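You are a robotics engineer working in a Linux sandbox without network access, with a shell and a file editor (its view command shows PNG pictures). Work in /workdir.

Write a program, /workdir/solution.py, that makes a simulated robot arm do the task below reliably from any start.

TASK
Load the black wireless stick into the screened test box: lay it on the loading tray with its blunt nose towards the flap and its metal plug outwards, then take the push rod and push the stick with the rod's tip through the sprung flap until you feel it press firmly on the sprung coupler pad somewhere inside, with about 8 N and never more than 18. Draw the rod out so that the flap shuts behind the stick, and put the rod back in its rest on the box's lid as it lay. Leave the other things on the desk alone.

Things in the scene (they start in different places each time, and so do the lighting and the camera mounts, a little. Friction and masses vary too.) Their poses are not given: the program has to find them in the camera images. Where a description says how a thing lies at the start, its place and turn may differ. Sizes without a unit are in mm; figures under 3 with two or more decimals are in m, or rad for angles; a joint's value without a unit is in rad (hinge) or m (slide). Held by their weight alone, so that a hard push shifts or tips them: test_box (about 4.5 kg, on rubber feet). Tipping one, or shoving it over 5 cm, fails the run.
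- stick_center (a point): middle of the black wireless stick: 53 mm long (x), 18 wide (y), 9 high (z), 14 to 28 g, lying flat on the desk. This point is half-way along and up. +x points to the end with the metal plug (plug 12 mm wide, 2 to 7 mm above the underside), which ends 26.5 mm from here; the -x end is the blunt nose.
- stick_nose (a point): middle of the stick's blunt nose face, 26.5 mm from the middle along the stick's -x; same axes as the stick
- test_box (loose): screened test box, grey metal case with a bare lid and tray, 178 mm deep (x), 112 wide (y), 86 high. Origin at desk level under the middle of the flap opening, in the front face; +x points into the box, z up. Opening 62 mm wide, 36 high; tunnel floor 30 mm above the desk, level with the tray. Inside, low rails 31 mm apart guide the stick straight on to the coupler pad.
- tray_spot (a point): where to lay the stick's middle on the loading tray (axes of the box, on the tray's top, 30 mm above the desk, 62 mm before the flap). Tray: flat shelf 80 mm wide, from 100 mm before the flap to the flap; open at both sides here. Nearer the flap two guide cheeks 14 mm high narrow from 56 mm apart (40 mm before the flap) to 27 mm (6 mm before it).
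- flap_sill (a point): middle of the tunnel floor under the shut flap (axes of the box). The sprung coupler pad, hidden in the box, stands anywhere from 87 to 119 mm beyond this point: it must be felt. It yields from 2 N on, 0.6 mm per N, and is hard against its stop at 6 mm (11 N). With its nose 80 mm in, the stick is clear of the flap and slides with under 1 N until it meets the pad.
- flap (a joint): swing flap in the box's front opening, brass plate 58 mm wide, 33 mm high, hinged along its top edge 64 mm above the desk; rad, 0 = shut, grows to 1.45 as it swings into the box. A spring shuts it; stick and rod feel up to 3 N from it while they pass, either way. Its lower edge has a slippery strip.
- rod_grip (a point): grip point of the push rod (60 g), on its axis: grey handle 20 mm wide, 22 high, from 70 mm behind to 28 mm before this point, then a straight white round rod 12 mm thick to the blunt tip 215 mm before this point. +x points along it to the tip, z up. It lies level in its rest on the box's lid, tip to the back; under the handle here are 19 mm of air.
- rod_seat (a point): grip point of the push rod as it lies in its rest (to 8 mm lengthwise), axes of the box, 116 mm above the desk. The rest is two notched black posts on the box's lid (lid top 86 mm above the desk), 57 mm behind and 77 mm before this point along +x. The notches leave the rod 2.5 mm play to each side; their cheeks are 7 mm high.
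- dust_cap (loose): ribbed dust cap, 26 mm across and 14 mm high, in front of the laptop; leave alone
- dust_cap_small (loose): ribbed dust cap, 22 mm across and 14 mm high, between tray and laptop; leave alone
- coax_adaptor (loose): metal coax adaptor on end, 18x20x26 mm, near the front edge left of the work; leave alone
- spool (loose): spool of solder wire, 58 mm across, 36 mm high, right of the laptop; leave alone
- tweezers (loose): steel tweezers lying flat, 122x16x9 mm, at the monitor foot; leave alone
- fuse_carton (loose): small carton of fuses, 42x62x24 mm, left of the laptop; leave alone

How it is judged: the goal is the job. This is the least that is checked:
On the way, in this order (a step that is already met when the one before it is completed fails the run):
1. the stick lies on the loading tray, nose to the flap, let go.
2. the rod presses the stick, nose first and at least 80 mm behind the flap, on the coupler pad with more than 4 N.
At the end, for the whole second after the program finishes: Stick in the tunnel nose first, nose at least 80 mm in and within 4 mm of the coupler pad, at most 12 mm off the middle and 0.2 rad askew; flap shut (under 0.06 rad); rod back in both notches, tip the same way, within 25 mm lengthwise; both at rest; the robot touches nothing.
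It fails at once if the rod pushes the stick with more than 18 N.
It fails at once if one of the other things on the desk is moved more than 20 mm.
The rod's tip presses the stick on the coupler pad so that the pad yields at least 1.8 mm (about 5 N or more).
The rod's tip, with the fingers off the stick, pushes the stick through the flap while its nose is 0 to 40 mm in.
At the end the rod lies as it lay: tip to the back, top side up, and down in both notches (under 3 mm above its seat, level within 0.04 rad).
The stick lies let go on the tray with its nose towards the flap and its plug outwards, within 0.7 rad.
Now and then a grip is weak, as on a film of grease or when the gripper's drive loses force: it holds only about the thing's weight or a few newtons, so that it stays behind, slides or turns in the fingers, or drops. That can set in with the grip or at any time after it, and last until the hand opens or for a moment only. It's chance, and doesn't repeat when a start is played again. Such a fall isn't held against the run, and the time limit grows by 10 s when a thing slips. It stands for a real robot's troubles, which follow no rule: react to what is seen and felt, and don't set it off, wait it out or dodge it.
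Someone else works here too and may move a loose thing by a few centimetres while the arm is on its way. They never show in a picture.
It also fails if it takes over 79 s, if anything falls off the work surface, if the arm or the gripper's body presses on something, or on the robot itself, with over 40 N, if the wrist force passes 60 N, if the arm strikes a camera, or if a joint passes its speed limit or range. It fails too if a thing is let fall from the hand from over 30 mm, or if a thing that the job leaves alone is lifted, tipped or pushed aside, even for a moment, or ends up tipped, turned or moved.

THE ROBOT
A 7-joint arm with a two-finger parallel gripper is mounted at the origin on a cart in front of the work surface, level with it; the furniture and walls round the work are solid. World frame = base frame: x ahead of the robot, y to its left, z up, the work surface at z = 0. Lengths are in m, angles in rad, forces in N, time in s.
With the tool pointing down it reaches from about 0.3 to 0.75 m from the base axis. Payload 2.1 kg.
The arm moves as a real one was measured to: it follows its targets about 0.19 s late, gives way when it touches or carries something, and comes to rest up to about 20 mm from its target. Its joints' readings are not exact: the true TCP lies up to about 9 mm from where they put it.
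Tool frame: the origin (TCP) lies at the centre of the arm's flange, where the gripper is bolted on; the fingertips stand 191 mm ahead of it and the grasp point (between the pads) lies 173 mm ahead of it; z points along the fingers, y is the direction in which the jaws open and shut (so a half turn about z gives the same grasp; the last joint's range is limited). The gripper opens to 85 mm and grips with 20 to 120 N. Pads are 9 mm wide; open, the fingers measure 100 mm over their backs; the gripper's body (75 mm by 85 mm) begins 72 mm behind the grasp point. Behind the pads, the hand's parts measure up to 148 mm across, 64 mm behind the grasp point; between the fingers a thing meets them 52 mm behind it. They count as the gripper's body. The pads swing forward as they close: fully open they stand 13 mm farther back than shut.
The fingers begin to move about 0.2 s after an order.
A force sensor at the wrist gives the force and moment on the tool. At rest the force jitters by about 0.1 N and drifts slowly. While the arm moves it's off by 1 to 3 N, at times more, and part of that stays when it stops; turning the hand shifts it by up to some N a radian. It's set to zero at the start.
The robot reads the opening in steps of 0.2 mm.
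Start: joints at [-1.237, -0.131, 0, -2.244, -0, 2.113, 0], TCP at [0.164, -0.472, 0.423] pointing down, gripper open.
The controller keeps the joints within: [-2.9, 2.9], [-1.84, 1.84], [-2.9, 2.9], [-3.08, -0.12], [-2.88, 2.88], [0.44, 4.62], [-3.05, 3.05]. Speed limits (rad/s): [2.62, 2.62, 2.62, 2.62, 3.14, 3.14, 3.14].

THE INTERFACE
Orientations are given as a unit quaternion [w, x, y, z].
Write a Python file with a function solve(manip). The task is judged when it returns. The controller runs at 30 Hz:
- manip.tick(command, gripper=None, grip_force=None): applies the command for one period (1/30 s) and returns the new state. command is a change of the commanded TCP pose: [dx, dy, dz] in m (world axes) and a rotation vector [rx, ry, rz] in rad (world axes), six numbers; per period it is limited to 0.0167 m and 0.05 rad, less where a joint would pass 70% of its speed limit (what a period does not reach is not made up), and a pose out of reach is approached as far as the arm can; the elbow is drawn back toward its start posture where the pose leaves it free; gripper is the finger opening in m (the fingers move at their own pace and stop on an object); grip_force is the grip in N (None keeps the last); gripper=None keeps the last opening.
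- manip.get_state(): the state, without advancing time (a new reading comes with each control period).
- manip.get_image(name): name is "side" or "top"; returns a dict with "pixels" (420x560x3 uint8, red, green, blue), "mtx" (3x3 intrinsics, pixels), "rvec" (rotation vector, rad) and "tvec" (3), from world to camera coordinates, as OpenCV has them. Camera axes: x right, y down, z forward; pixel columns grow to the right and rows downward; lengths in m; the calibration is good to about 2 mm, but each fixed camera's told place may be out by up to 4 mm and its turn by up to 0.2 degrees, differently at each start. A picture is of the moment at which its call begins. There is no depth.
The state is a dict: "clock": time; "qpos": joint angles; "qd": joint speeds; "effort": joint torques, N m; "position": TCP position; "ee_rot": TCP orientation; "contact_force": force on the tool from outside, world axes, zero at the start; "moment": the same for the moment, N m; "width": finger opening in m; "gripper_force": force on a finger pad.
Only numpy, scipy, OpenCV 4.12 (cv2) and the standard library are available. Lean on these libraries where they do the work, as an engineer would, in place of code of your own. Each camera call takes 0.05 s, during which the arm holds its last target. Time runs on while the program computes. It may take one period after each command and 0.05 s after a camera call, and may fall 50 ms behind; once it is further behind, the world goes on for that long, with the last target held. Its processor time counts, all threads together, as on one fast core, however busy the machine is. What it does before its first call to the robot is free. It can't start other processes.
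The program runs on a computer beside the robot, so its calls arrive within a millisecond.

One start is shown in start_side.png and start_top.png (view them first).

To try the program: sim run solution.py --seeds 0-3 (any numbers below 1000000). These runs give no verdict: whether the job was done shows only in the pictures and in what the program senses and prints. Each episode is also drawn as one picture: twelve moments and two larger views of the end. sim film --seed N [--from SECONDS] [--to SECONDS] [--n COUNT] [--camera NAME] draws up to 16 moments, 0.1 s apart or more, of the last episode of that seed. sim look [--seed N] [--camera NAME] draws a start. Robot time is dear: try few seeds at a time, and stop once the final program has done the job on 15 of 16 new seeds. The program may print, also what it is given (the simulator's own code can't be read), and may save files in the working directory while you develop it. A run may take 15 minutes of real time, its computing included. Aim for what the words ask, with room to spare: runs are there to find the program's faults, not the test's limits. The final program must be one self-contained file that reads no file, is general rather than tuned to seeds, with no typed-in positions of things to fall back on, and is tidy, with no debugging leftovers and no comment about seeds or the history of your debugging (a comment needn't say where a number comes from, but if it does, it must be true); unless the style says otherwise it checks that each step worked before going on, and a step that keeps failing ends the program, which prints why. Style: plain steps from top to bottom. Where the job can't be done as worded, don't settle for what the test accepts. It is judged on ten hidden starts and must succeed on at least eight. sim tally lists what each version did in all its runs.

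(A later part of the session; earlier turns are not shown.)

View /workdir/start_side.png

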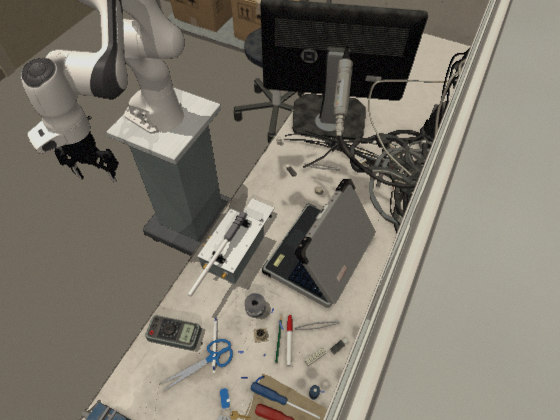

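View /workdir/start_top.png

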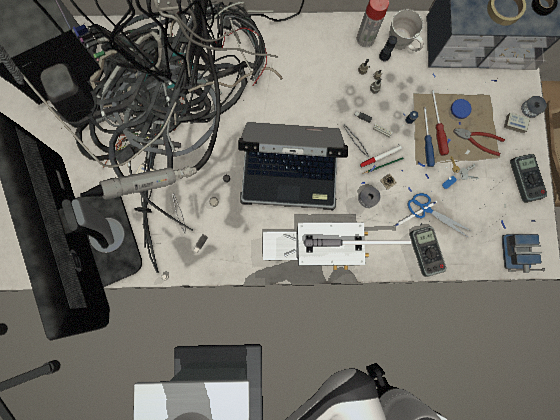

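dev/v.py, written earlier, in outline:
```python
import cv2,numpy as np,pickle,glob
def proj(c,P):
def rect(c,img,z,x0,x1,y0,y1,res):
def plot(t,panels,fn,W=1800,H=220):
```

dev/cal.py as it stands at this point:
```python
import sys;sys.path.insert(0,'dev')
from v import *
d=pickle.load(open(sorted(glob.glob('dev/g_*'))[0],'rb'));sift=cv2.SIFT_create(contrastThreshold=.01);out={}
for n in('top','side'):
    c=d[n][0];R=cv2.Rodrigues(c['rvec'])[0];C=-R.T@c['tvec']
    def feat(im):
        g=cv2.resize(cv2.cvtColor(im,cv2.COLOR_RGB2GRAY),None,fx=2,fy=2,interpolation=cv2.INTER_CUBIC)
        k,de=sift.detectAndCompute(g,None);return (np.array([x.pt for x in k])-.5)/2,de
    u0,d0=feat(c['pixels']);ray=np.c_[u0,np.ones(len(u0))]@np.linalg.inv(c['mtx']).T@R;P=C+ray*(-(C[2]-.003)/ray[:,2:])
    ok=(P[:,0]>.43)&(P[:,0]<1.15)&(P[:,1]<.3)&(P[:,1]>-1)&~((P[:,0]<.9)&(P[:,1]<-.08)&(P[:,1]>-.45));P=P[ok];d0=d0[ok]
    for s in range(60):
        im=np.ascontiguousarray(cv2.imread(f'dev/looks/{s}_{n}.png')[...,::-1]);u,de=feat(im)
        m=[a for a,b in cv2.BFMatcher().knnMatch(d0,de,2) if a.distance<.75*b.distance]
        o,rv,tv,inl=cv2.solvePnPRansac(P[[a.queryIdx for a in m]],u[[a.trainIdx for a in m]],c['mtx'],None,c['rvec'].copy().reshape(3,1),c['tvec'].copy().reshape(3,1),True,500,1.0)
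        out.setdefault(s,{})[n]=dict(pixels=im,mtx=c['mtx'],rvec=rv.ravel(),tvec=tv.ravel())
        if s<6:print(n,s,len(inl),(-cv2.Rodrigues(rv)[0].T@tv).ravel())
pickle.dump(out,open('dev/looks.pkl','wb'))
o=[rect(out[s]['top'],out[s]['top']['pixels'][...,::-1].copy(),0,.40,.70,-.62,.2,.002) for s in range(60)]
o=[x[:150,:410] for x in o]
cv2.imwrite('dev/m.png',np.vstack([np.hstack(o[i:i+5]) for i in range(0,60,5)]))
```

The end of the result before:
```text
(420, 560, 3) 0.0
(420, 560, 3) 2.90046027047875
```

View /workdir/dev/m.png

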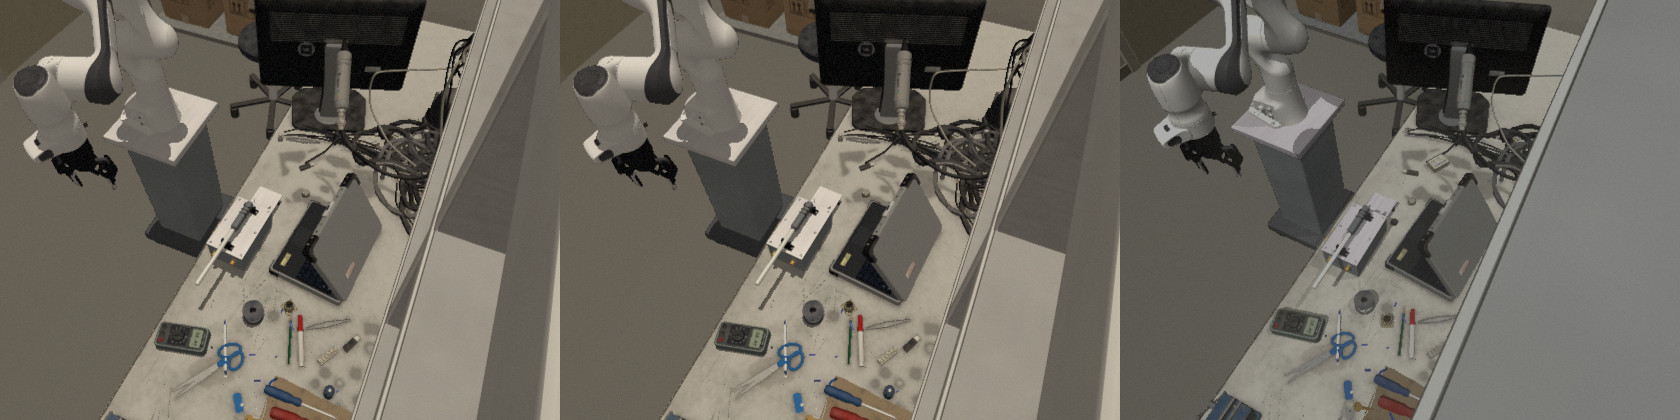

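```bash
cd /workdir; python3 - <<'E'
s=open('dev/cal.py').read()
a=s.index("        o,rv,tv,inl");b=s.index("        out.setdefault")
s=s[:a]+'''        PP=P[[a.queryIdx for a in m]];uu=u[[a.trainIdx for a in m]]
        H,inl=cv2.findHomography(PP[:,:2]*400,uu,cv2.RANSAC,1.5);inl=inl.ravel()>0;PP=PP[inl];uu=uu[inl];inl=uu
        from scipy.optimize import least_squares
        def f(x):
            Rr=cv2.Rodrigues(x[:3])[0];return np.r_[(proj(dict(mtx=c['mtx'],rvec=x[:3],tvec=-Rr@x[3:]),PP)-uu).ravel(),(x[3:]-C)/.02]
        x=least_squares(f,np.r_[c['rvec'],C]).x;rv=x[:3].copy();tv=-cv2.Rodrigues(rv)[0]@x[3:]
'''+s[b:]
open('dev/cal.py','w').write(s)
E
python3 dev/cal.py
cat > dev/p1.py <<'E'
import sys;sys.path.insert(0,'dev')
from v import *
D=pickle.load(open('dev/looks.pkl','rb'))
# crude box finder, to build an average picture of lid and rod
def tmpl(yaw,res=.002,n=55):
    X,Y=np.meshgrid(-np.arange(-n,n+1)*res,-np.arange(-n,n+1)*res,indexing='ij')
    x=X*np.cos(yaw)+Y*np.sin(yaw)+.089;y=-X*np.sin(yaw)+Y*np.cos(yaw)
    T=np.ones(x.shape,np.float32);T[(abs(x-.030)<.009)&(abs(y)<.024)]=0;T[(abs(x-.164)<.009)&(abs(y)<.02)]=0
    M=((abs(x-.089)<.087)&(abs(y)<.054)&(abs(y)>.011)).astype(np.float32)
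    T=(T-(T*M).sum()/M.sum())*M;return T,M
acc=[];acc2=[];acc3=[]
for s in range(60):
    c=D[s]['top'];im=rect(c,c['pixels'],.086,.3,.8,-.7,.1,.002);g=np.log(im.mean(2)+20).astype(np.float32);best=(-1,)
    for yaw in -np.pi/2+np.arange(-.25,.25,.01):
        T,M=tmpl(yaw);r=cv2.matchTemplate(g,T,cv2.TM_CCOEFF_NORMED,mask=M);_,v,_,l=cv2.minMaxLoc(r)
        if v>best[0]:best=(v,yaw,.8-(l[1]+55)*.002,.1-(l[0]+55)*.002)
    v,yaw,x,y=best;x-=.089*np.cos(yaw);y-=.089*np.sin(yaw);print(s,np.round([v,x,y,yaw+np.pi/2],3))
    a,b=np.meshgrid(np.arange(-.12,.33,.00025),np.arange(.07,-.07,-.00025))
    for z,A in((.086,acc),(.03,acc2),(.116,acc3)):
        uv=proj(c,np.stack([x+a*np.cos(yaw)-b*np.sin(yaw),y+a*np.sin(yaw)+b*np.cos(yaw),0*a+z],-1)).astype(np.float32)
        A.append(cv2.remap(c['pixels'],uv[...,0],uv[...,1],cv2.INTER_LINEAR))
o=[]
for A in(acc,acc2,acc3):
    m=np.ascontiguousarray(np.mean(A,0).astype(np.uint8)[...,::-1])
    for x in range(-120,330,10):
        cv2.line(m,((x+120)*4,0),((x+120)*4,8 if x%50 else 560),(0,0,255))
    for y in range(-70,70,10): cv2.line(m,(0,(y+70)*4),(10 if y%50 else 1800,(y+70)*4),(0,0,255))
    o.append(m)
cv2.imwrite('dev/m.png',np.vstack(o))
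E
python3 dev/p1.py | column -c 200
```

View /workdir/dev/m.png

```text
top 0 6799 [ 0.44285176 -0.20900484  1.39721309]
top 1 1078 [ 0.44882094 -0.22220727  1.3961296 ]
top 2 1034 [ 0.42839046 -0.22441452  1.4190741 ]
top 3 998 [ 0.44512043 -0.22754764  1.41507078]
top 4 884 [ 0.4519226  -0.22368152  1.39583138]
top 5 895 [ 0.42090846 -0.22078164  1.42482071]
side 0 1458 [ 0.90564755 -0.91308222  1.17052532]
side 1 322 [ 0.91673152 -0.90898463  1.19133267]
side 2 315 [ 0.92400105 -0.91599934  1.18872257]
side 3 479 [ 0.9054598  -0.91899813  1.18257741]
side 4 285 [ 0.90789639 -0.90323067  1.19381383]
side 5 211 [ 0.93161648 -0.9147591   1.17741563]
bash: column: command not found
Exception ignored on flushing sys.stdout:
BrokenPipeError: [Errno 32] Broken pipe
```

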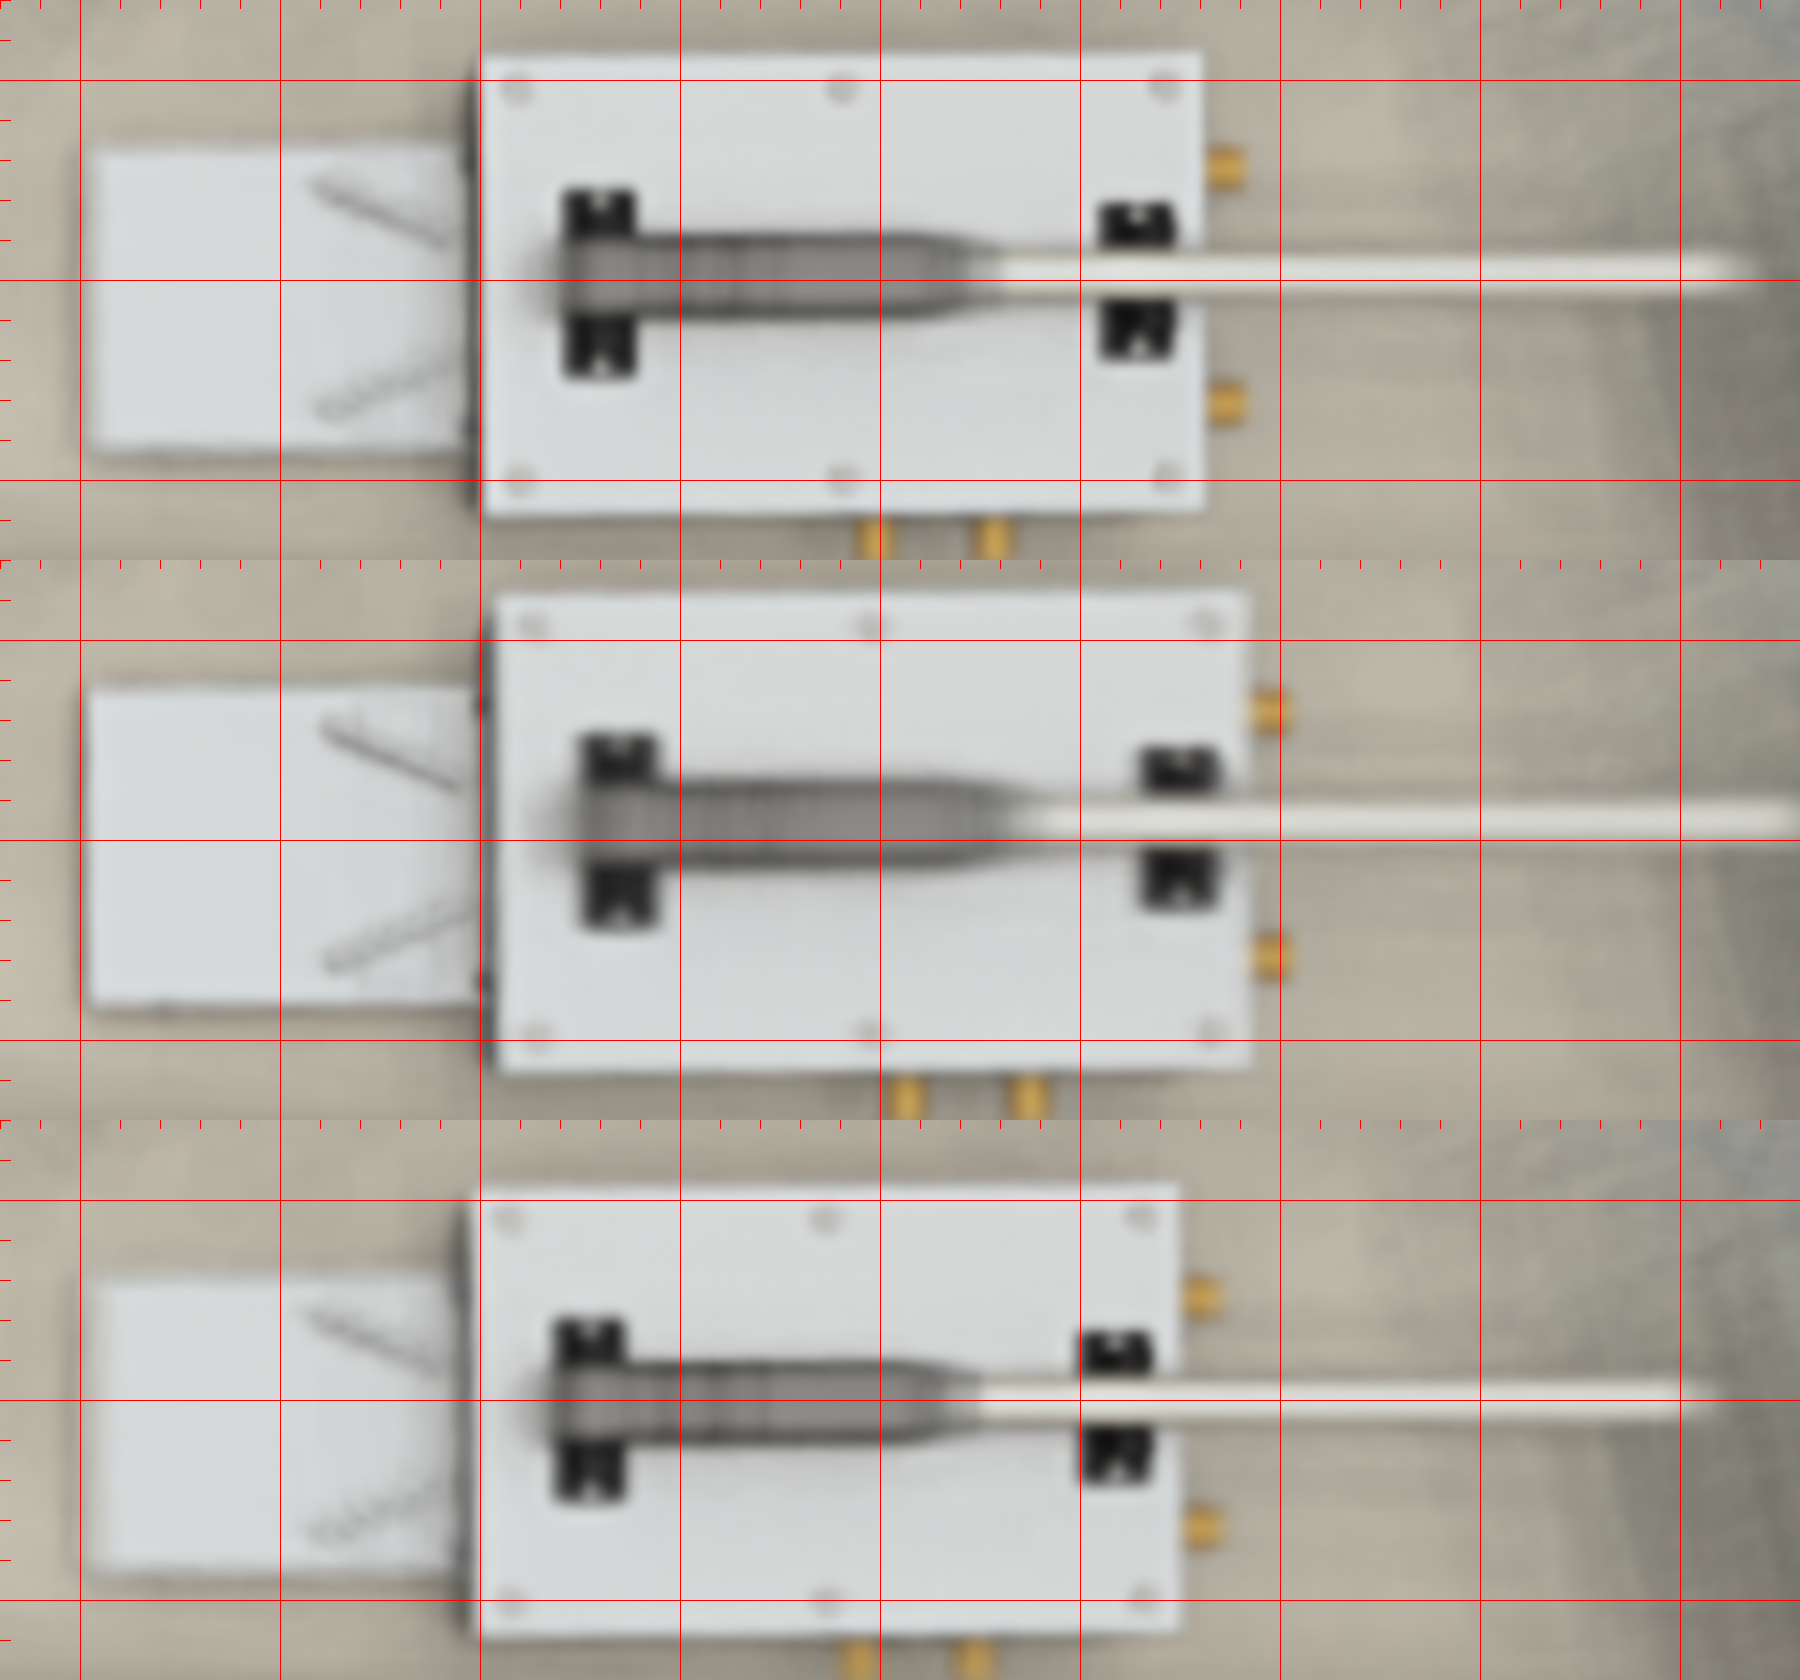

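```bash
cd /workdir; cat > dev/vis.py <<'E'
import itertools
import cv2
import numpy as np
from scipy.spatial.transform import Rotation as Rot

MM = 1e-3
TRAY_Z, LID_Z = 30 * MM, 86 * MM

class View:
    """One camera picture as log brightness, which can be read at points of the world."""

    def __init__(self, shots, shift=(0, 0, 0)):
        shot = shots[0]
        turn = cv2.Rodrigues(np.asarray(shot["rvec"], float))[0]
        self.eye = -turn.T @ np.ravel(shot["tvec"]) + shift
        self.matrix = shot["mtx"] @ turn
        self.colour = np.log(np.mean([s["pixels"] for s in shots], axis=0, dtype=np.float32) + 15)
        self.grey = self.colour @ np.float32([0.3, 0.4, 0.3])

    def project(self, points):
        q = (points - self.eye) @ self.matrix.T
        return q[..., :2] / q[..., 2:]

    def read(self, points, colour=False):
        uv = self.project(points).astype(np.float32).reshape(-1, points.shape[-2], 2)
        out = cv2.remap(self.colour if colour else self.grey, uv, None, cv2.INTER_LINEAR,
                        borderMode=cv2.BORDER_REPLICATE)
        return out.reshape(points.shape[:-1] + ((3,) if colour else ()))

def grid(*axes):
    return np.stack(np.meshgrid(*axes, indexing="ij"), -1).reshape(-1, len(axes)).astype(float)

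def place(poses, points):
    x, y, yaw = np.atleast_2d(poses).T[:3, :, None]
    c, s = np.cos(yaw), np.sin(yaw)
    px, py, pz = np.atleast_2d(points).T
    return np.stack([x + c * px - s * py, y + s * px + c * py, 0 * x + pz], -1)

def climb(score, start, steps, rounds=4, reach=2):
    """Best parameters near start, by ever finer grids; returns them and their score."""
    best, steps = np.array(start, float), np.array(steps, float)
    for _ in range(rounds):
        trials = best + grid(*[np.arange(-reach, reach + 1) * s if s else [0] for s in steps])
        values = score(trials)
        best, steps, reach = trials[np.argmax(values)], steps / 2, 1
    return best, values.max()

def edge(a, b, z, gap=1.8, pitch=6):
    """Point pairs (left, right) astride the level edge from a to b; mm in, m out."""
    a, b = np.array(a, float), np.array(b, float)
    length = np.linalg.norm(b - a)
    n = max(2, round(length / pitch))
    on = a + ((np.arange(n) + 0.5) / n)[:, None] * (b - a)
    left = np.array([a[1] - b[1], b[0] - a[0]]) / length * gap
    return np.stack([np.c_[on + left, np.full(n, z)], np.c_[on - left, np.full(n, z)]]) * MM

def outline(x0, x1, half, z, sides="rflb", **kw):
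    """Point pairs (inside, outside) round a rectangle: right, front, left, back side."""
    c = [(x0, -half), (x1, -half), (x1, half), (x0, half)]
    return np.concatenate([edge(c[i], c[(i + 1) % 4], z, **kw) for i in range(4) if "rflb"[i] in sides], 1)

def contrast(view, poses, pairs):
    return view.read(place(poses, pairs[0])) - view.read(place(poses, pairs[1]))

def soft(c, knee):
    return knee * np.arcsinh(c / knee)

POSTS = [(29, 24), (163, 20)]
def post_pairs(gap):
    out = []
    for x, half in POSTS:
        for s in (1, -1):
            c = [(x - 9, s * 13), (x - 9, s * half), (x + 9, s * half), (x + 9, s * 13)][::s]
            out += [edge(c[i], c[i + 1], 88, gap, 4) for i in range(3)]
    return np.concatenate(out, 1)
BOX_COARSE = post_pairs(4)
BOX_RIM = np.concatenate([outline(-1, 179, 57, 86), outline(-100, -10, 40, 30, "rlb", pitch=4)], 1)
BOX_TOP = np.concatenate([BOX_RIM, post_pairs(1.8)], 1)
POST_DARK = np.array([(x + dx, s * (half - 6.5), 88) for x, half in POSTS for s in (1, -1) for dx in (-4, 4)]) * MM
LID_BARE = np.concatenate([grid([10, 48, 90, 140, 163], [-36, 36], [86]), grid([48,144],[-19,19],[86]),grid([6],[-19,19],[86])]) * MM

def box_score(view, pairs):
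    return lambda poses: soft(contrast(view, poses, pairs), 0.1).mean(-1)

def box_match(view, poses):
    lid, posts = view.read(place(poses, LID_BARE)), view.read(place(poses, POST_DARK))
    return np.minimum(lid.mean(-1)[:, None] - posts, 1.2).mean(-1) - lid.std(-1)

def dark_spots(view, region, z, size, count):
    """Middles of the spots in the region that are darkest against their surroundings."""
    step = 2.5 * MM
    xs, ys = (np.arange(lo, hi, step) for lo, hi in region)
    points = grid(xs, ys, [z]).reshape(len(xs), len(ys), 3)
    plan = cv2.GaussianBlur(view.read(points), (0, 0), 0.2*size / step)
    k = 2*int(0.9*size/step)+1
    depth = cv2.morphologyEx(plan, cv2.MORPH_BLACKHAT, cv2.getStructuringElement(cv2.MORPH_ELLIPSE,(k,k)))
    peak = (depth == cv2.dilate(depth, np.ones((5, 5)))) & (depth > 0.15)
    return points[peak][np.argsort(-depth[peak])[:count], :2]

def find_box(top):
    spots = dark_spots(top, ((0.3, 0.8), (-0.7, 0.3)), LID_Z, 20 * MM, 150)
    yaws = np.arange(0, 2 * np.pi, 0.045)
    poses = np.concatenate([np.c_[spot - place(np.c_[0 * yaws, 0 * yaws, yaws], [163 * MM, 13.5 * MM, 0])[:, 0, :2], yaws] for spot in spots])
    poses = poses[np.argsort(-box_match(top, poses))[:12]]
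    fits = [climb(lambda p: box_match(top, p) + contrast(top,p,BOX_COARSE).mean(-1), p, [3 * MM, 3 * MM, 0.025], 2,1) for p in poses]
    pose, value = max(fits, key=lambda f: f[1])
    pose, v = climb(box_score(top, BOX_TOP), pose, [1.5 * MM, 1.5 * MM, 0.012],5)
    return pose, value, v

BODY = 20.5
STICK_IN = grid([-16, -8, 0, 8, 16], [-5, 0, 5], [0]) * MM
def stick_ring(view, poses, z, gap):
    pass
def stick_score(view, z):
    inner = STICK_IN + [0, 0, z + 6 * MM]
    ring = np.concatenate([grid([-15,-5,5,15],[14.5],[0]),grid([-15,-5,5,15],[-14.5],[0]),grid([26],[-6,-2,2,6],[0]),grid([-26],[-6,-2,2,6],[0])])*MM+[0,0,z+5*MM]
    def score(poses):
        body = view.read(place(poses, inner))
        sides = np.minimum(view.read(place(poses, ring)) - body.mean(-1)[:, None], 0.7).reshape(-1, 4, 4).mean(-1)
        return 0.7*sides.mean(-1) + 0.3*sides.min(-1) - 1.5 * body.std(-1)
    return score
def find_stick(views, region, z):
    scores=[stick_score(v,z) for v in views]
    spots = dark_spots(views[0], region, z, 20 * MM, 60)
    around = grid([-7*MM,0,7*MM],[-7*MM,0,7*MM],np.arange(0,np.pi,0.26))
    poses = np.c_[spots,0*spots[:,0]][:,None]+around
    v = scores[0](poses.reshape(-1,3)).reshape(len(spots),-1)
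    best=poses[np.arange(len(spots)),v.argmax(1)][np.argsort(-v.max(1))[:8]]
    fits=[climb(lambda p: np.mean([s(p) for s in scores],0),p,[2*MM,2*MM,.07],3) for p in best]
    fits.sort(key=lambda f:-f[1])
    second=[f[1] for f in fits if np.linalg.norm(f[0][:2]-fits[0][0][:2])>.02]+[-1]
    rim=outline(-BODY,BODY,9,z/MM+6,pitch=3,gap=2.2)[::-1]
    pose,v=climb(lambda p: sum(w*soft(contrast(u,p,rim),.5).mean(-1) for u,w in zip(views,(1,.3))),fits[0][0],[1*MM,1*MM,.04])
    return pose,fits[0][1],second[0],[s(pose[None])[0] for s in scores]
E
cat > dev/p2.py <<'E'
import sys,time,pickle;sys.path.insert(0,'dev')
from vis import *
cv2.setNumThreads(1)
np.set_printoptions(precision=3,suppress=True,linewidth=200)
D=pickle.load(open('dev/looks.pkl','rb'));o=[];o2=[];res={}
def crop(v,pose,xs,ys,z):
    P=place(pose,grid(xs,ys,[z]))[0].reshape(len(xs),len(ys),3)
    return (np.exp(v.read(P,True))-15).clip(0,255).astype(np.uint8).transpose(1,0,2)[::-1,:,::-1]
for s in range(60):
    top=View([D[s]['top']]);side=View([D[s]['side']]);t=time.process_time()
    b,v0,v1=find_box(top);t1=time.process_time()
    b2,v2=climb(box_score(side,BOX_RIM),b,[3*MM,3*MM,0],5,5)
    side=View([D[s]['side']],np.r_[b[:2]-b2[:2],0]);t2=time.process_time()
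    p,a,a2,each=find_stick([top,side],((.38,.72),(-.45,.25)),0);t3=time.process_time()
    res[s]=(b,b2,p)
    print(s,b,np.array([v0,v1,v2]),((b2-b)[:2]*1e3).round(1),p,np.array([a,a2,*each]),np.array([t1-t,t2-t1,t3-t2]).round(2))
    o.append(np.vstack([crop(v,p,np.arange(-.048,.048,.0005),np.arange(-.03,.03,.0005),.005) for v in(top,side)]))
pickle.dump(res,open('dev/res.pkl','wb'))
cv2.imwrite('dev/m.png',np.vstack([np.hstack(o[i:i+10]) for i in range(0,60,10)]))
E
OMP_NUM_THREADS=1 python3 dev/p2.py
```

View /workdir/dev/m.png

```text
0 [ 0.517 -0.26   4.652] [2.818 0.202 0.164] [-4.3  1.1] [ 0.578 -0.009  0.835] [0.531 0.092 0.588 0.448] [0.11 0.01 0.04]
1 [ 0.524 -0.324  4.86 ] [2.759 0.224 0.116] [-3.4  0.7] [0.485 0.048 2.345] [0.528 0.168 0.546 0.473] [0.08 0.01 0.04]
2 [ 0.483 -0.348  4.67 ] [2.798 0.199 0.178] [-2.8  2.2] [0.553 0.025 2.522] [0.417 0.119 0.403 0.198] [0.09 0.01 0.05]
3 [ 0.48  -0.24   4.777] [2.346 0.187 0.162] [-3.9  1.3] [0.468 0.001 0.828] [0.507 0.004 0.537 0.449] [0.09 0.01 0.04]
4 [ 0.529 -0.297  4.666] [2.748 0.191 0.138] [-3.7  1.9] [ 0.52  -0.047  0.923] [0.519 0.129 0.536 0.437] [0.09 0.01 0.05]
5 [ 0.503 -0.263  4.709] [2.501 0.174 0.177] [-3.6  0. ] [ 0.575 -0.103  1.283] [0.596 0.079 0.544 0.593] [0.1  0.01 0.05]
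6 [ 0.535 -0.313  4.725] [2.109 0.177 0.134] [-3.   0.6] [ 0.477 -0.13   2.095] [0.547 0.174 0.614 0.326] [0.09 0.01 0.05]
7 [ 0.498 -0.378  4.701] [2.723 0.214 0.19 ] [-3.6  0.9] [ 0.53  -0.173  0.363] [0.613 0.12  0.54  0.568] [0.08 0.01 0.04]
8 [ 0.509 -0.251  4.824] [2.581 0.163 0.146] [-2.4  1.1] [ 0.484 -0.054  0.47 ] [0.52  0.088 0.541 0.481] [0.09 0.01 0.05]
9 [ 0.528 -0.336  4.822] [2.608 0.22  0.129] [-2.4  0.9] [0.477 0.005 2.36 ] [0.504 0.069 0.566 0.35 ] [0.09 0.01 0.04]
10 [ 0.492 -0.352  4.682] [2.365 0.213 0.151] [-2.3  1.3] [ 0.469 -0.088  2.362] [0.493 0.218 0.603 0.311] [0.1  0.01 0.05]
11 [ 0.502 -0.352  4.655] [2.625 0.208 0.144] [-3.   1.3] [ 0.508 -0.183  1.062] [0.544 0.203 0.596 0.435] [0.1  0.01 0.05]
12 [ 0.515 -0.299  4.687] [2.517 0.195 0.172] [-3.6  1.3] [ 0.538 -0.17  -0.06 ] [0.597 0.087 0.581 0.551] [0.09 0.01 0.05]
13 [ 0.497 -0.374  4.709] [2.213 0.224 0.182] [-3.6  0.8] [ 0.543 -0.055  1.492] [0.546 0.225 0.544 0.537] [0.09 0.01 0.04]
14 [ 0.491 -0.313  4.839] [2.586 0.23  0.168] [-3.6  0.6] [ 0.566 -0.117  0.233] [0.568 0.174 0.573 0.564] [0.09 0.01 0.05]
15 [ 0.485 -0.222  4.657] [1.827 0.159 0.151] [-3.2  0.9] [0.561 0.032 2.115] [0.408 0.209 0.504 0.257] [0.1  0.01 0.05]
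16 [ 0.481 -0.307  4.726] [2.656 0.213 0.171] [-2.6  0.8] [ 0.59  -0.198  0.888] [0.572 0.25  0.574 0.527] [0.1  0.01 0.05]
17 [ 0.507 -0.328  4.73 ] [2.286 0.213 0.158] [-3.4  0.7] [ 0.471 -0.175  1.948] [0.619 0.214 0.613 0.594] [0.1  0.01 0.04]
18 [ 0.489 -0.279  4.668] [2.733 0.208 0.17 ] [-3.9  1.5] [ 0.489 -0.012  2.97 ] [0.478 0.108 0.572 0.313] [0.09 0.01 0.04]
19 [ 0.525 -0.312  4.663] [2.645 0.215 0.157] [-3.4  1.1] [0.53  0.044 1.223] [0.489 0.219 0.449 0.472] [0.09 0.01 0.04]
20 [ 0.474 -0.243  4.763] [2.092 0.201 0.168] [-4.1  0.8] [ 0.464 -0.103  1.948] [0.457 0.256 0.389 0.468] [0.09 0.01 0.04]
21 [ 0.541 -0.294  4.668] [2.4   0.218 0.143] [-3.2  1.1] [ 0.566 -0.121  2.495] [0.574 0.229 0.515 0.549] [0.09 0.01 0.05]
22 [ 0.532 -0.319  4.794] [2.555 0.178 0.134] [-3.   1.3] [ 0.483 -0.143  2.63 ] [0.569 0.066 0.555 0.514] [0.09 0.01 0.05]
23 [ 0.481 -0.355  4.673] [2.703 0.24  0.175] [-3.2  1.7] [0.521 0.    1.272] [0.453 0.107 0.434 0.395] [0.1  0.01 0.05]
24 [ 0.482 -0.245  4.76 ] [2.439 0.172 0.167] [-3.7  0.6] [ 0.553 -0.001  1.573] [0.559 0.103 0.523 0.5  ] [0.09 0.01 0.04]
25 [ 0.483 -0.351  4.731] [2.041 0.219 0.155] [-3.6  1.7] [ 0.484 -0.097  0.47 ] [0.492 0.066 0.471 0.401] [0.09 0.01 0.05]
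26 [ 0.535 -0.322  4.806] [2.319 0.21  0.152] [-2.6  1.1] [0.496 0.019 2.625] [ 0.473 -0.035  0.493  0.344] [0.09 0.01 0.04]
27 [ 0.508 -0.254  4.721] [2.754 0.215 0.158] [-2.8  0.6] [0.49  0.018 2.438] [0.483 0.2   0.547 0.353] [0.09 0.01 0.05]
28 [ 0.541 -0.341  4.657] [2.745 0.24  0.155] [-3.4  0.9] [0.514 0.005 2.297] [0.469 0.124 0.486 0.385] [0.09 0.01 0.04]
29 [ 0.531 -0.261  4.709] [2.871 0.186 0.141] [-3.9  1.1] [ 0.482 -0.059  1.878] [0.536 0.111 0.577 0.391] [0.09 0.01 0.05]
30 [ 0.479 -0.364  4.779] [2.495 0.222 0.179] [-3.  -0.2] [ 0.528 -0.068  0.89 ] [0.541 0.206 0.545 0.47 ] [0.1  0.01 0.05]
31 [ 0.526 -0.333  4.757] [2.469 0.235 0.139] [-2.4  0.6] [ 0.479 -0.055  1.44 ] [0.578 0.197 0.589 0.519] [0.11 0.01 0.05]
32 [ 0.486 -0.383  4.72 ] [2.681 0.197 0.173] [-2.8  1.1] [ 0.516 -0.2    1.015] [0.569 0.22  0.548 0.518] [0.09 0.01 0.04]
33 [ 0.522 -0.302  4.703] [2.875 0.189 0.136] [-3.  0.] [ 0.549 -0.058  0.19 ] [0.538 0.107 0.491 0.531] [0.09 0.01 0.05]
34 [ 0.507 -0.217  4.79 ] [2.094 0.202 0.157] [-4.1  0.9] [0.508 0.022 1.743] [0.413 0.207 0.434 0.378] [0.09 0.01 0.04]
35 [ 0.519 -0.27   4.857] [2.18  0.191 0.138] [-2.2  1.5] [ 0.517 -0.102  2.362] [ 0.555 -0.033  0.602  0.38 ] [0.09 0.01 0.05]
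36 [ 0.486 -0.338  4.742] [2.341 0.209 0.17 ] [-3.   0.8] [ 0.441 -0.071  1.428] [0.577 0.227 0.612 0.477] [0.09 0.01 0.04]
37 [ 0.52  -0.319  4.802] [2.78  0.199 0.148] [-2.8  0.4] [0.479 0.053 1.695] [0.587 0.116 0.571 0.493] [0.09 0.01 0.04]
38 [ 0.507 -0.242  4.789] [2.336 0.171 0.144] [-3.9  0.8] [ 0.509 -0.024  0.888] [0.472 0.083 0.519 0.378] [0.09 0.01 0.05]
39 [ 0.504 -0.299  4.714] [2.58  0.19  0.164] [-4.1  0.9] [ 0.506 -0.043  0.03 ] [0.508 0.103 0.552 0.358] [0.1  0.01 0.05]
40 [ 0.508 -0.306  4.661] [2.381 0.217 0.179] [-4.1  1.3] [ 0.569 -0.129  0.115] [0.595 0.229 0.597 0.515] [0.1  0.01 0.05]
41 [ 0.489 -0.342  4.83 ] [2.26  0.222 0.176] [-2.6  0.8] [ 0.541 -0.021  2.47 ] [0.553 0.093 0.584 0.431] [0.09 0.01 0.05]
42 [ 0.526 -0.253  4.803] [2.168 0.206 0.145] [-3.6  1.5] [ 0.527 -0.115  0.57 ] [0.608 0.244 0.615 0.526] [0.09 0.01 0.05]
43 [ 0.51  -0.349  4.833] [2.598 0.227 0.163] [-3.   0.6] [ 0.508 -0.093  1.358] [0.612 0.088 0.561 0.585] [0.09 0.01 0.04]
44 [ 0.518 -0.3    4.862] [2.536 0.206 0.118] [-3.9  0.6] [ 0.565 -0.003  0.723] [0.453 0.093 0.461 0.319] [0.09 0.01 0.04]
45 [ 0.484 -0.292  4.829] [2.765 0.22  0.168] [-2.8  0.6] [ 0.558 -0.032  1.598] [0.562 0.08  0.54  0.429] [0.09 0.01 0.05]
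46 [ 0.528 -0.312  4.788] [2.706 0.235 0.144] [-3.   1.3] [0.609 0.034 1.897] [0.274 0.131 0.49  0.006] [0.09 0.01 0.04]
47 [ 0.506 -0.335  4.673] [2.658 0.21  0.177] [-3.7  0.6] [ 0.475 -0.117  2.24 ] [0.592 0.025 0.55  0.559] [0.09 0.01 0.05]
48 [ 0.509 -0.321  4.802] [2.705 0.223 0.148] [-3.   1.3] [ 0.489 -0.17   2.045] [0.589 0.046 0.566 0.554] [0.09 0.01 0.05]
49 [ 0.52  -0.305  4.786] [2.37  0.231 0.156] [-3.2  1.5] [ 0.472 -0.099  2.312] [0.574 0.175 0.613 0.484] [0.09 0.01 0.05]
50 [ 0.525 -0.319  4.861] [2.875 0.213 0.146] [-3.6  0.4] [ 0.486 -0.028  3.057] [0.475 0.044 0.503 0.347] [0.09 0.01 0.04]
51 [ 0.513 -0.323  4.698] [2.698 0.205 0.169] [-3.6  1.1] [0.51  0.04  0.297] [0.437 0.118 0.465 0.367] [0.08 0.01 0.05]
52 [ 0.524 -0.334  4.654] [2.788 0.206 0.155] [-3.4  1.5] [ 0.477 -0.007  0.29 ] [0.458 0.063 0.5   0.395] [0.1  0.01 0.06]
53 [ 0.511 -0.218  4.854] [2.887 0.232 0.139] [-3.4  1.7] [ 0.572 -0.078  0.622] [0.573 0.047 0.555 0.562] [0.09 0.01 0.05]
54 [ 0.484 -0.387  4.775] [2.093 0.207 0.189] [-2.4  1.1] [ 0.557 -0.144  1.353] [0.565 0.253 0.579 0.504] [0.09 0.01 0.05]
55 [ 0.481 -0.294  4.702] [2.942 0.233 0.169] [-2.8  0.6] [ 0.487 -0.134  3.067] [0.558 0.208 0.534 0.537] [0.09 0.01 0.04]
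56 [ 0.484 -0.367  4.81 ] [2.622 0.225 0.165] [-2.6  0.6] [ 0.451 -0.128  1.865] [0.547 0.095 0.561 0.427] [0.09 0.01 0.05]
57 [ 0.506 -0.252  4.726] [2.734 0.2   0.177] [-3.6  0.9] [ 0.549 -0.01   2.307] [0.54  0.12  0.54  0.499] [0.09 0.01 0.04]
58 [ 0.522 -0.301  4.698] [2.142 0.212 0.141] [-3.8  0.4] [ 0.476 -0.111  2.435] [0.609 0.218 0.606 0.586] [0.09 0.01 0.05]
59 [ 0.489 -0.212  4.731] [2.563 0.164 0.164] [-3.6  1.5] [ 0.513 -0.046  0.705] [0.514 0.069 0.554 0.456] [0.09 0.01 0.04]
```

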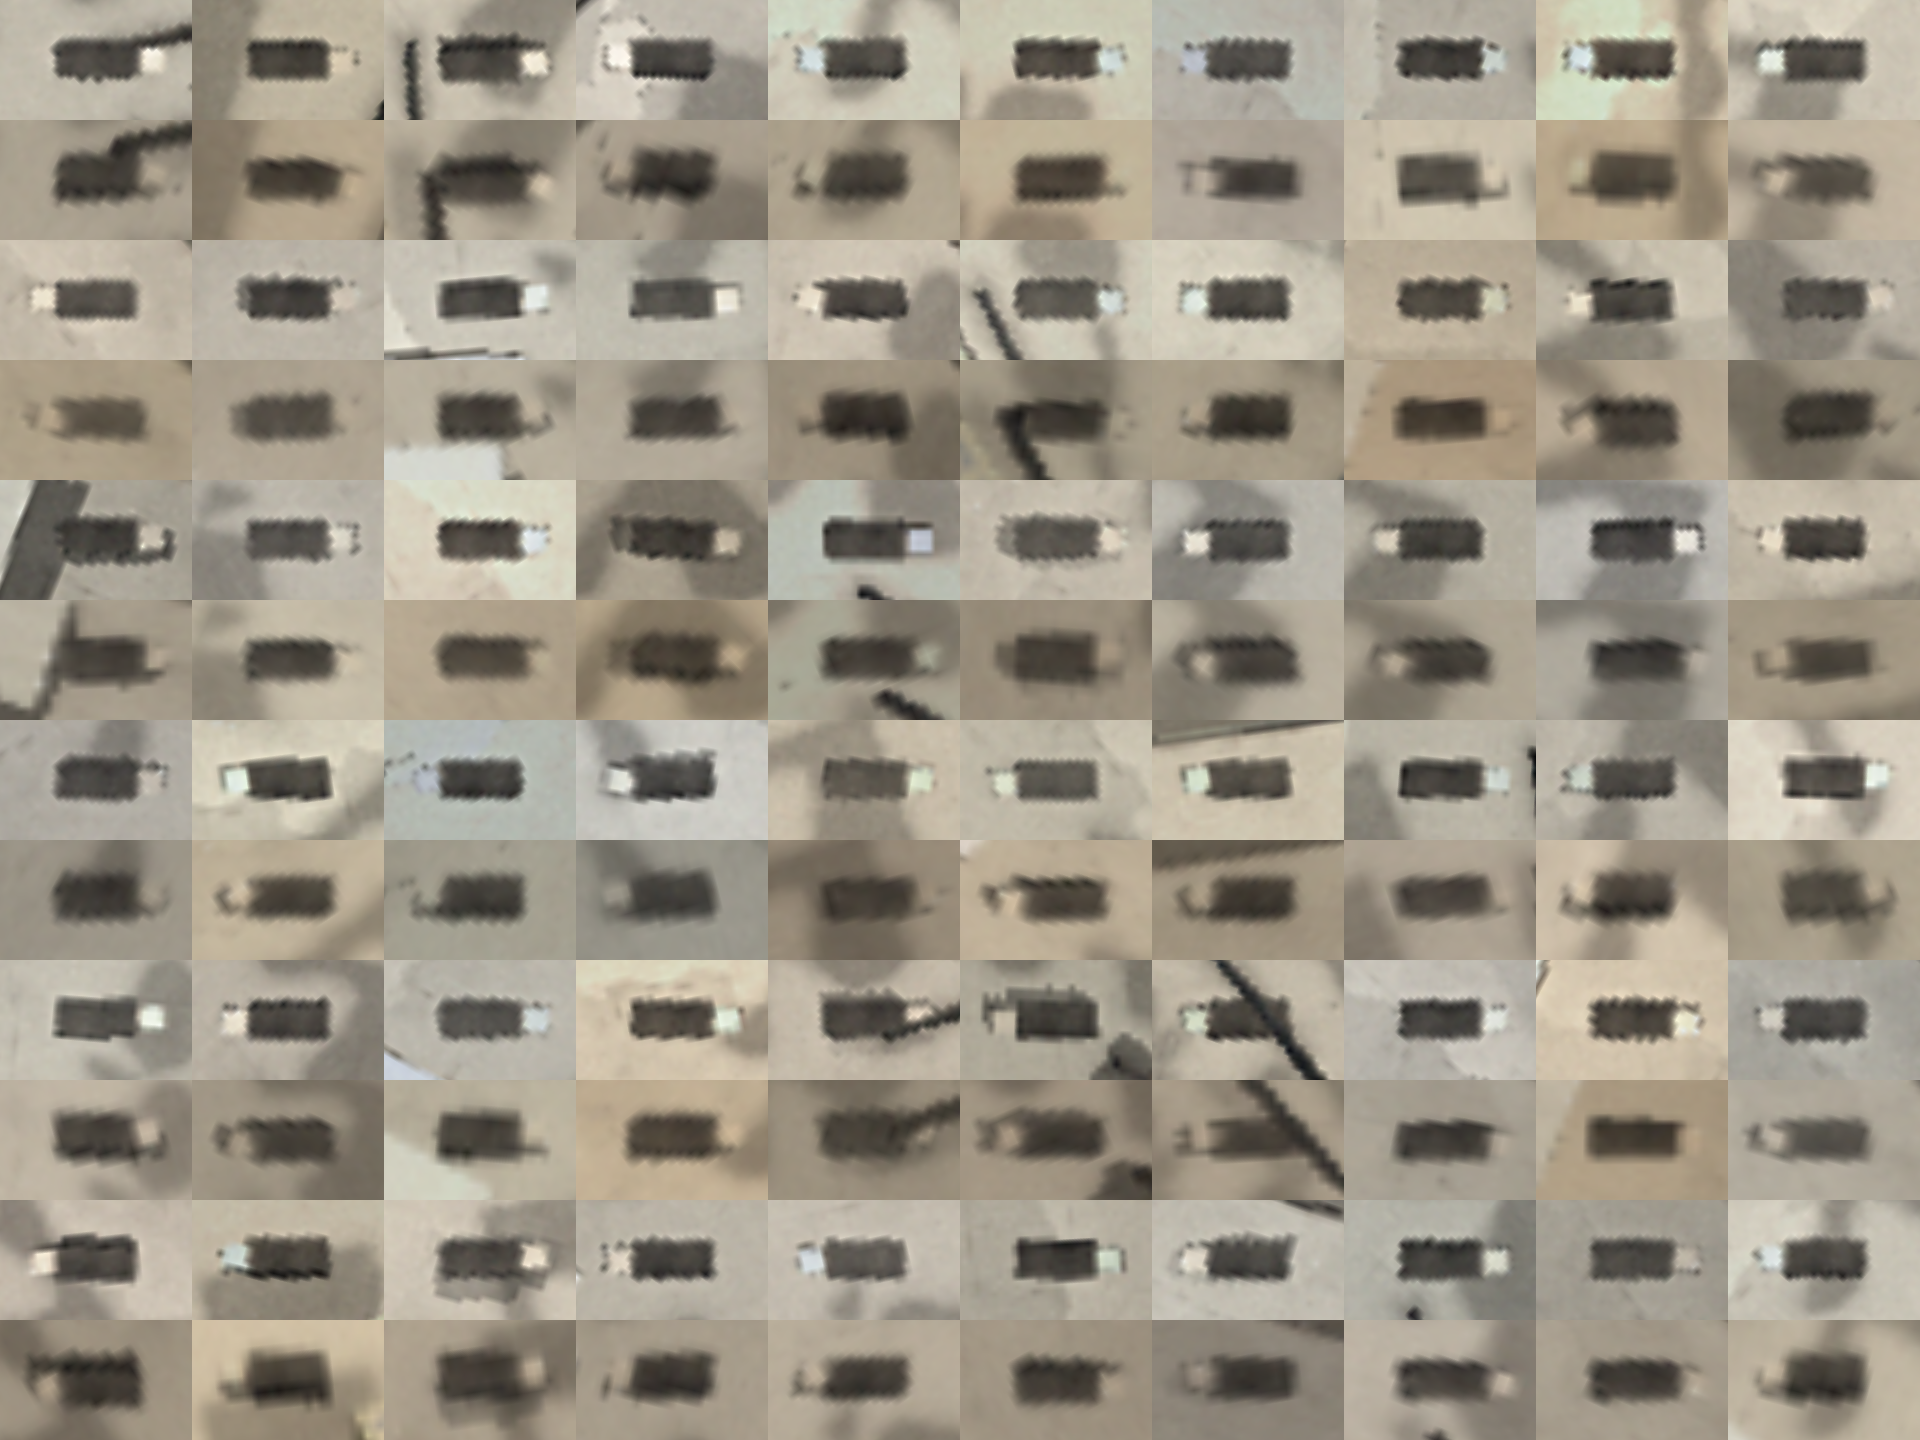

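```bash
cd /workdir; cat > dev/p3.py <<'E'
import sys,time,pickle;sys.path.insert(0,'dev')
from vis import *
np.set_printoptions(precision=3,suppress=True,linewidth=200)
D=pickle.load(open('dev/looks.pkl','rb'));res=pickle.load(open('dev/res.pkl','rb'))
truth='RRRLLRLRLL'+'LRRRLRLRLR'+'RRRRRRLLRL'+'RLLLRLLRLR'+'RLRRRLLRRL'+'LLRLLRLRRL'
F=[]
for s in range(60):
    b,b2,p=res[s];top=View([D[s]['top']]);side=View([D[s]['side']],np.r_[b[:2]-b2[:2],0])
    if truth[s]=='L':p=p+[0,0,np.pi]
    ends=np.array([p,p+[0,0,np.pi]])
    lid=np.median(top.read(place(b,LID_BARE),True)[0],0)
    patch=grid([24.5,27,29.5],[-3,0,3],[7])*MM
    around=np.concatenate([grid([25,29,33],[-10,10],[4]),grid([36],[-5,0,5],[4])])*MM
    c=top.read(place(ends,patch),True).mean(1);a=np.median(top.read(place(ends,around),True),1)
    f1=(c-a).mean(1);d=c-a;f2=np.linalg.norm(d-d.mean(1,keepdims=True),axis=1);f3=-np.linalg.norm(c-lid,axis=1)
    def rough(v):
        g=v.read(place(ends,grid(np.arange(26,37,2.),np.arange(-10,10.1,2),[4])*MM)).reshape(2,6,11)
        return np.abs(np.diff(g,2,axis=2)).mean((1,2))
    f=np.array([f1,f2,f3,rough(top),rough(side),c.mean(1)]);F.append(f[:,0]-f[:,1])
    print(s,F[-1],f[:2].ravel())
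F=np.array(F);print(F.mean(0),F.std(0),F.min(0))
for w in ([1,0,0,0,0,0],[1,2,0,0,0,0],[1,2,.3,0,0,0],[1,2,.3,1,1,0],[1,2,.3,2,2,0],[1,3,.3,2,4,0]):
    v=F@w;print(w,v.mean(),v.std(),np.sort(v)[:5],np.argsort(v)[:5])
E
python3 dev/p3.py
```

```text
0 [0.242 0.005 0.301 0.136 0.037 0.192] [0.265 0.023 0.011 0.006]
1 [ 0.063 -0.     0.611  0.042  0.044  0.367] [0.074 0.01  0.013 0.013]
2 [ 0.168 -0.003  0.266  0.021  0.025  0.269] [0.456 0.287 0.013 0.015]
3 [0.123 0.018 0.746 0.094 0.046 0.461] [0.127 0.004 0.023 0.005]
4 [0.114 0.114 0.157 0.062 0.073 0.074] [0.117 0.003 0.117 0.002]
5 [0.063 0.097 0.164 0.067 0.047 0.072] [0.071 0.008 0.108 0.01 ]
6 [0.075 0.098 0.104 0.072 0.03  0.052] [0.076 0.001 0.105 0.007]
7 [0.204 0.064 0.212 0.06  0.038 0.132] [ 0.161 -0.043  0.074  0.01 ]
8 [-0.009  0.125  0.542  0.096  0.037  0.301] [0.073 0.083 0.136 0.011]
9 [0.369 0.073 0.204 0.114 0.051 0.151] [0.38  0.011 0.077 0.004]
10 [0.166 0.007 0.297 0.063 0.019 0.179] [0.195 0.03  0.009 0.002]
11 [ 0.213  0.012  0.302  0.031 -0.001  0.188] [ 0.095 -0.118  0.017  0.005]
12 [0.2   0.055 0.219 0.069 0.051 0.152] [0.216 0.016 0.057 0.002]
13 [0.167 0.006 0.312 0.082 0.048 0.186] [0.185 0.018 0.011 0.005]
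14 [ 0.123 -0.003  0.641  0.066  0.031  0.394] [0.139 0.016 0.007 0.01 ]
15 [-0.199  0.072  0.237  0.003 -0.007  0.131] [0.158 0.357 0.089 0.017]
16 [0.104 0.077 0.206 0.067 0.056 0.128] [0.104 0.001 0.08  0.003]
17 [0.146 0.049 0.179 0.064 0.022 0.108] [ 0.137 -0.01   0.052  0.003]
18 [0.155 0.007 0.101 0.047 0.053 0.068] [0.188 0.033 0.01  0.003]
19 [0.124 0.008 0.694 0.036 0.039 0.414] [ 0.119 -0.005  0.016  0.008]
20 [0.358 0.017 1.054 0.123 0.077 0.631] [0.383 0.025 0.021 0.003]
21 [0.119 0.009 0.624 0.105 0.036 0.369] [0.135 0.016 0.012 0.003]
22 [0.073 0.109 0.167 0.077 0.044 0.077] [0.077 0.004 0.111 0.002]
23 [ 0.594 -0.002  0.986  0.028  0.036  0.574] [ 0.404 -0.19   0.009  0.011]
24 [0.335 0.13  0.021 0.19  0.063 0.052] [0.349 0.013 0.135 0.005]
25 [0.449 0.011 0.603 0.034 0.003 0.397] [ 0.171 -0.278  0.016  0.005]
26 [ 0.455 -0.001  0.253  0.093  0.04   0.161] [0.458 0.003 0.005 0.006]
27 [0.357 0.016 0.161 0.09  0.026 0.127] [ 0.357 -0.     0.02   0.004]
28 [0.431 0.003 0.244 0.19  0.053 0.166] [0.444 0.013 0.004 0.001]
29 [0.132 0.002 0.193 0.064 0.023 0.121] [0.163 0.031 0.006 0.003]
30 [0.062 0.01  0.09  0.111 0.032 0.055] [0.066 0.003 0.016 0.006]
31 [0.077 0.07  0.266 0.074 0.06  0.17 ] [0.089 0.012 0.079 0.008]
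32 [0.005 0.055 0.05  0.047 0.052 0.019] [0.024 0.02  0.063 0.007]
33 [0.263 0.01  0.089 0.151 0.033 0.07 ] [0.271 0.008 0.012 0.002]
34 [0.223 0.071 0.485 0.042 0.037 0.305] [ 0.161 -0.061  0.078  0.007]
35 [0.144 0.035 0.225 0.07  0.055 0.134] [ 0.141 -0.003  0.038  0.003]
36 [0.095 0.08  0.168 0.052 0.042 0.1  ] [0.104 0.009 0.086 0.006]
37 [-0.038  0.07   0.337  0.038  0.025  0.207] [0.154 0.192 0.074 0.004]
38 [-0.091  0.06   0.321  0.11   0.055  0.201] [0.094 0.185 0.065 0.005]
39 [0.119 0.082 0.1   0.048 0.04  0.046] [0.141 0.022 0.088 0.005]
40 [0.507 0.047 0.282 0.085 0.053 0.199] [ 0.506 -0.001  0.051  0.004]
41 [ 0.035 -0.004  0.52   0.087  0.049  0.314] [0.214 0.179 0.002 0.006]
42 [0.139 0.071 0.262 0.077 0.035 0.16 ] [0.146 0.007 0.075 0.004]
43 [0.406 0.116 0.286 0.062 0.038 0.177] [ 0.398 -0.008  0.121  0.005]
44 [-0.08   0.008 -0.56   0.243  0.057 -0.346] [-0.071  0.009  0.012  0.004]
45 [0.269 0.015 0.164 0.078 0.024 0.098] [0.332 0.063 0.019 0.003]
46 [0.187 0.066 0.217 0.075 0.001 0.141] [ 0.159 -0.028  0.067  0.001]
47 [0.179 0.038 0.336 0.064 0.053 0.216] [ 0.163 -0.016  0.04   0.002]
48 [0.06  0.035 0.068 0.123 0.012 0.036] [0.093 0.033 0.04  0.005]
49 [0.168 0.007 0.239 0.066 0.055 0.158] [0.199 0.03  0.011 0.004]
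50 [0.342 0.003 0.151 0.105 0.059 0.153] [0.342 0.001 0.006 0.003]
51 [0.131 0.111 0.639 0.108 0.043 0.366] [ 0.126 -0.005  0.119  0.008]
52 [0.483 0.011 0.144 0.082 0.039 0.1  ] [ 0.471 -0.012  0.013  0.002]
53 [0.141 0.016 0.213 0.129 0.029 0.127] [0.146 0.006 0.018 0.002]
54 [0.124 0.102 0.225 0.088 0.062 0.122] [0.133 0.009 0.103 0.002]
55 [0.154 0.065 0.292 0.06  0.04  0.185] [0.158 0.004 0.069 0.004]
56 [0.146 0.009 0.008 0.081 0.029 0.122] [ 0.146 -0.     0.015  0.006]
57 [0.5   0.009 0.233 0.111 0.054 0.162] [0.511 0.011 0.011 0.001]
58 [0.138 0.003 0.226 0.068 0.048 0.135] [ 0.13  -0.008  0.006  0.003]
59 [0.095 0.074 0.213 0.062 0.033 0.126] [ 0.092 -0.003  0.074  0.   ]
[0.182 0.042 0.285 0.081 0.04  0.179] [0.157 0.04  0.243 0.041 0.017 0.145] [-0.199 -0.004 -0.56   0.003 -0.007 -0.346]
[1, 0, 0, 0, 0, 0] 0.18157849243531624 0.15670264347335924 [-0.199 -0.091 -0.08  -0.038 -0.009] [15 38 44 37  8]
[1, 2, 0, 0, 0, 0] 0.26560141836137824 0.15634589178167635 [-0.064 -0.056  0.026  0.028  0.063] [44 15 41 38  1]
[1, 2, 0.3, 0, 0, 0] 0.3510435513298337 0.18222380964507054 [-0.232  0.016  0.109  0.125  0.13 ] [44 15 30 38 32]
[1, 2, 0.3, 1, 1, 0] 0.4721905009122565 0.18921813453010175 [0.012 0.068 0.23  0.251 0.266] [15 44 32 30 37]
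[1, 2, 0.3, 2, 2, 0] 0.5933374504946793 0.20841870588559072 [0.008 0.329 0.33  0.336 0.368] [15 32 37  2 44]
[1, 3, 0.3, 2, 4, 0] 0.7148035830934532 0.23500705145371556 [0.065 0.383 0.397 0.418 0.451] [15  2 11 29 37]
```

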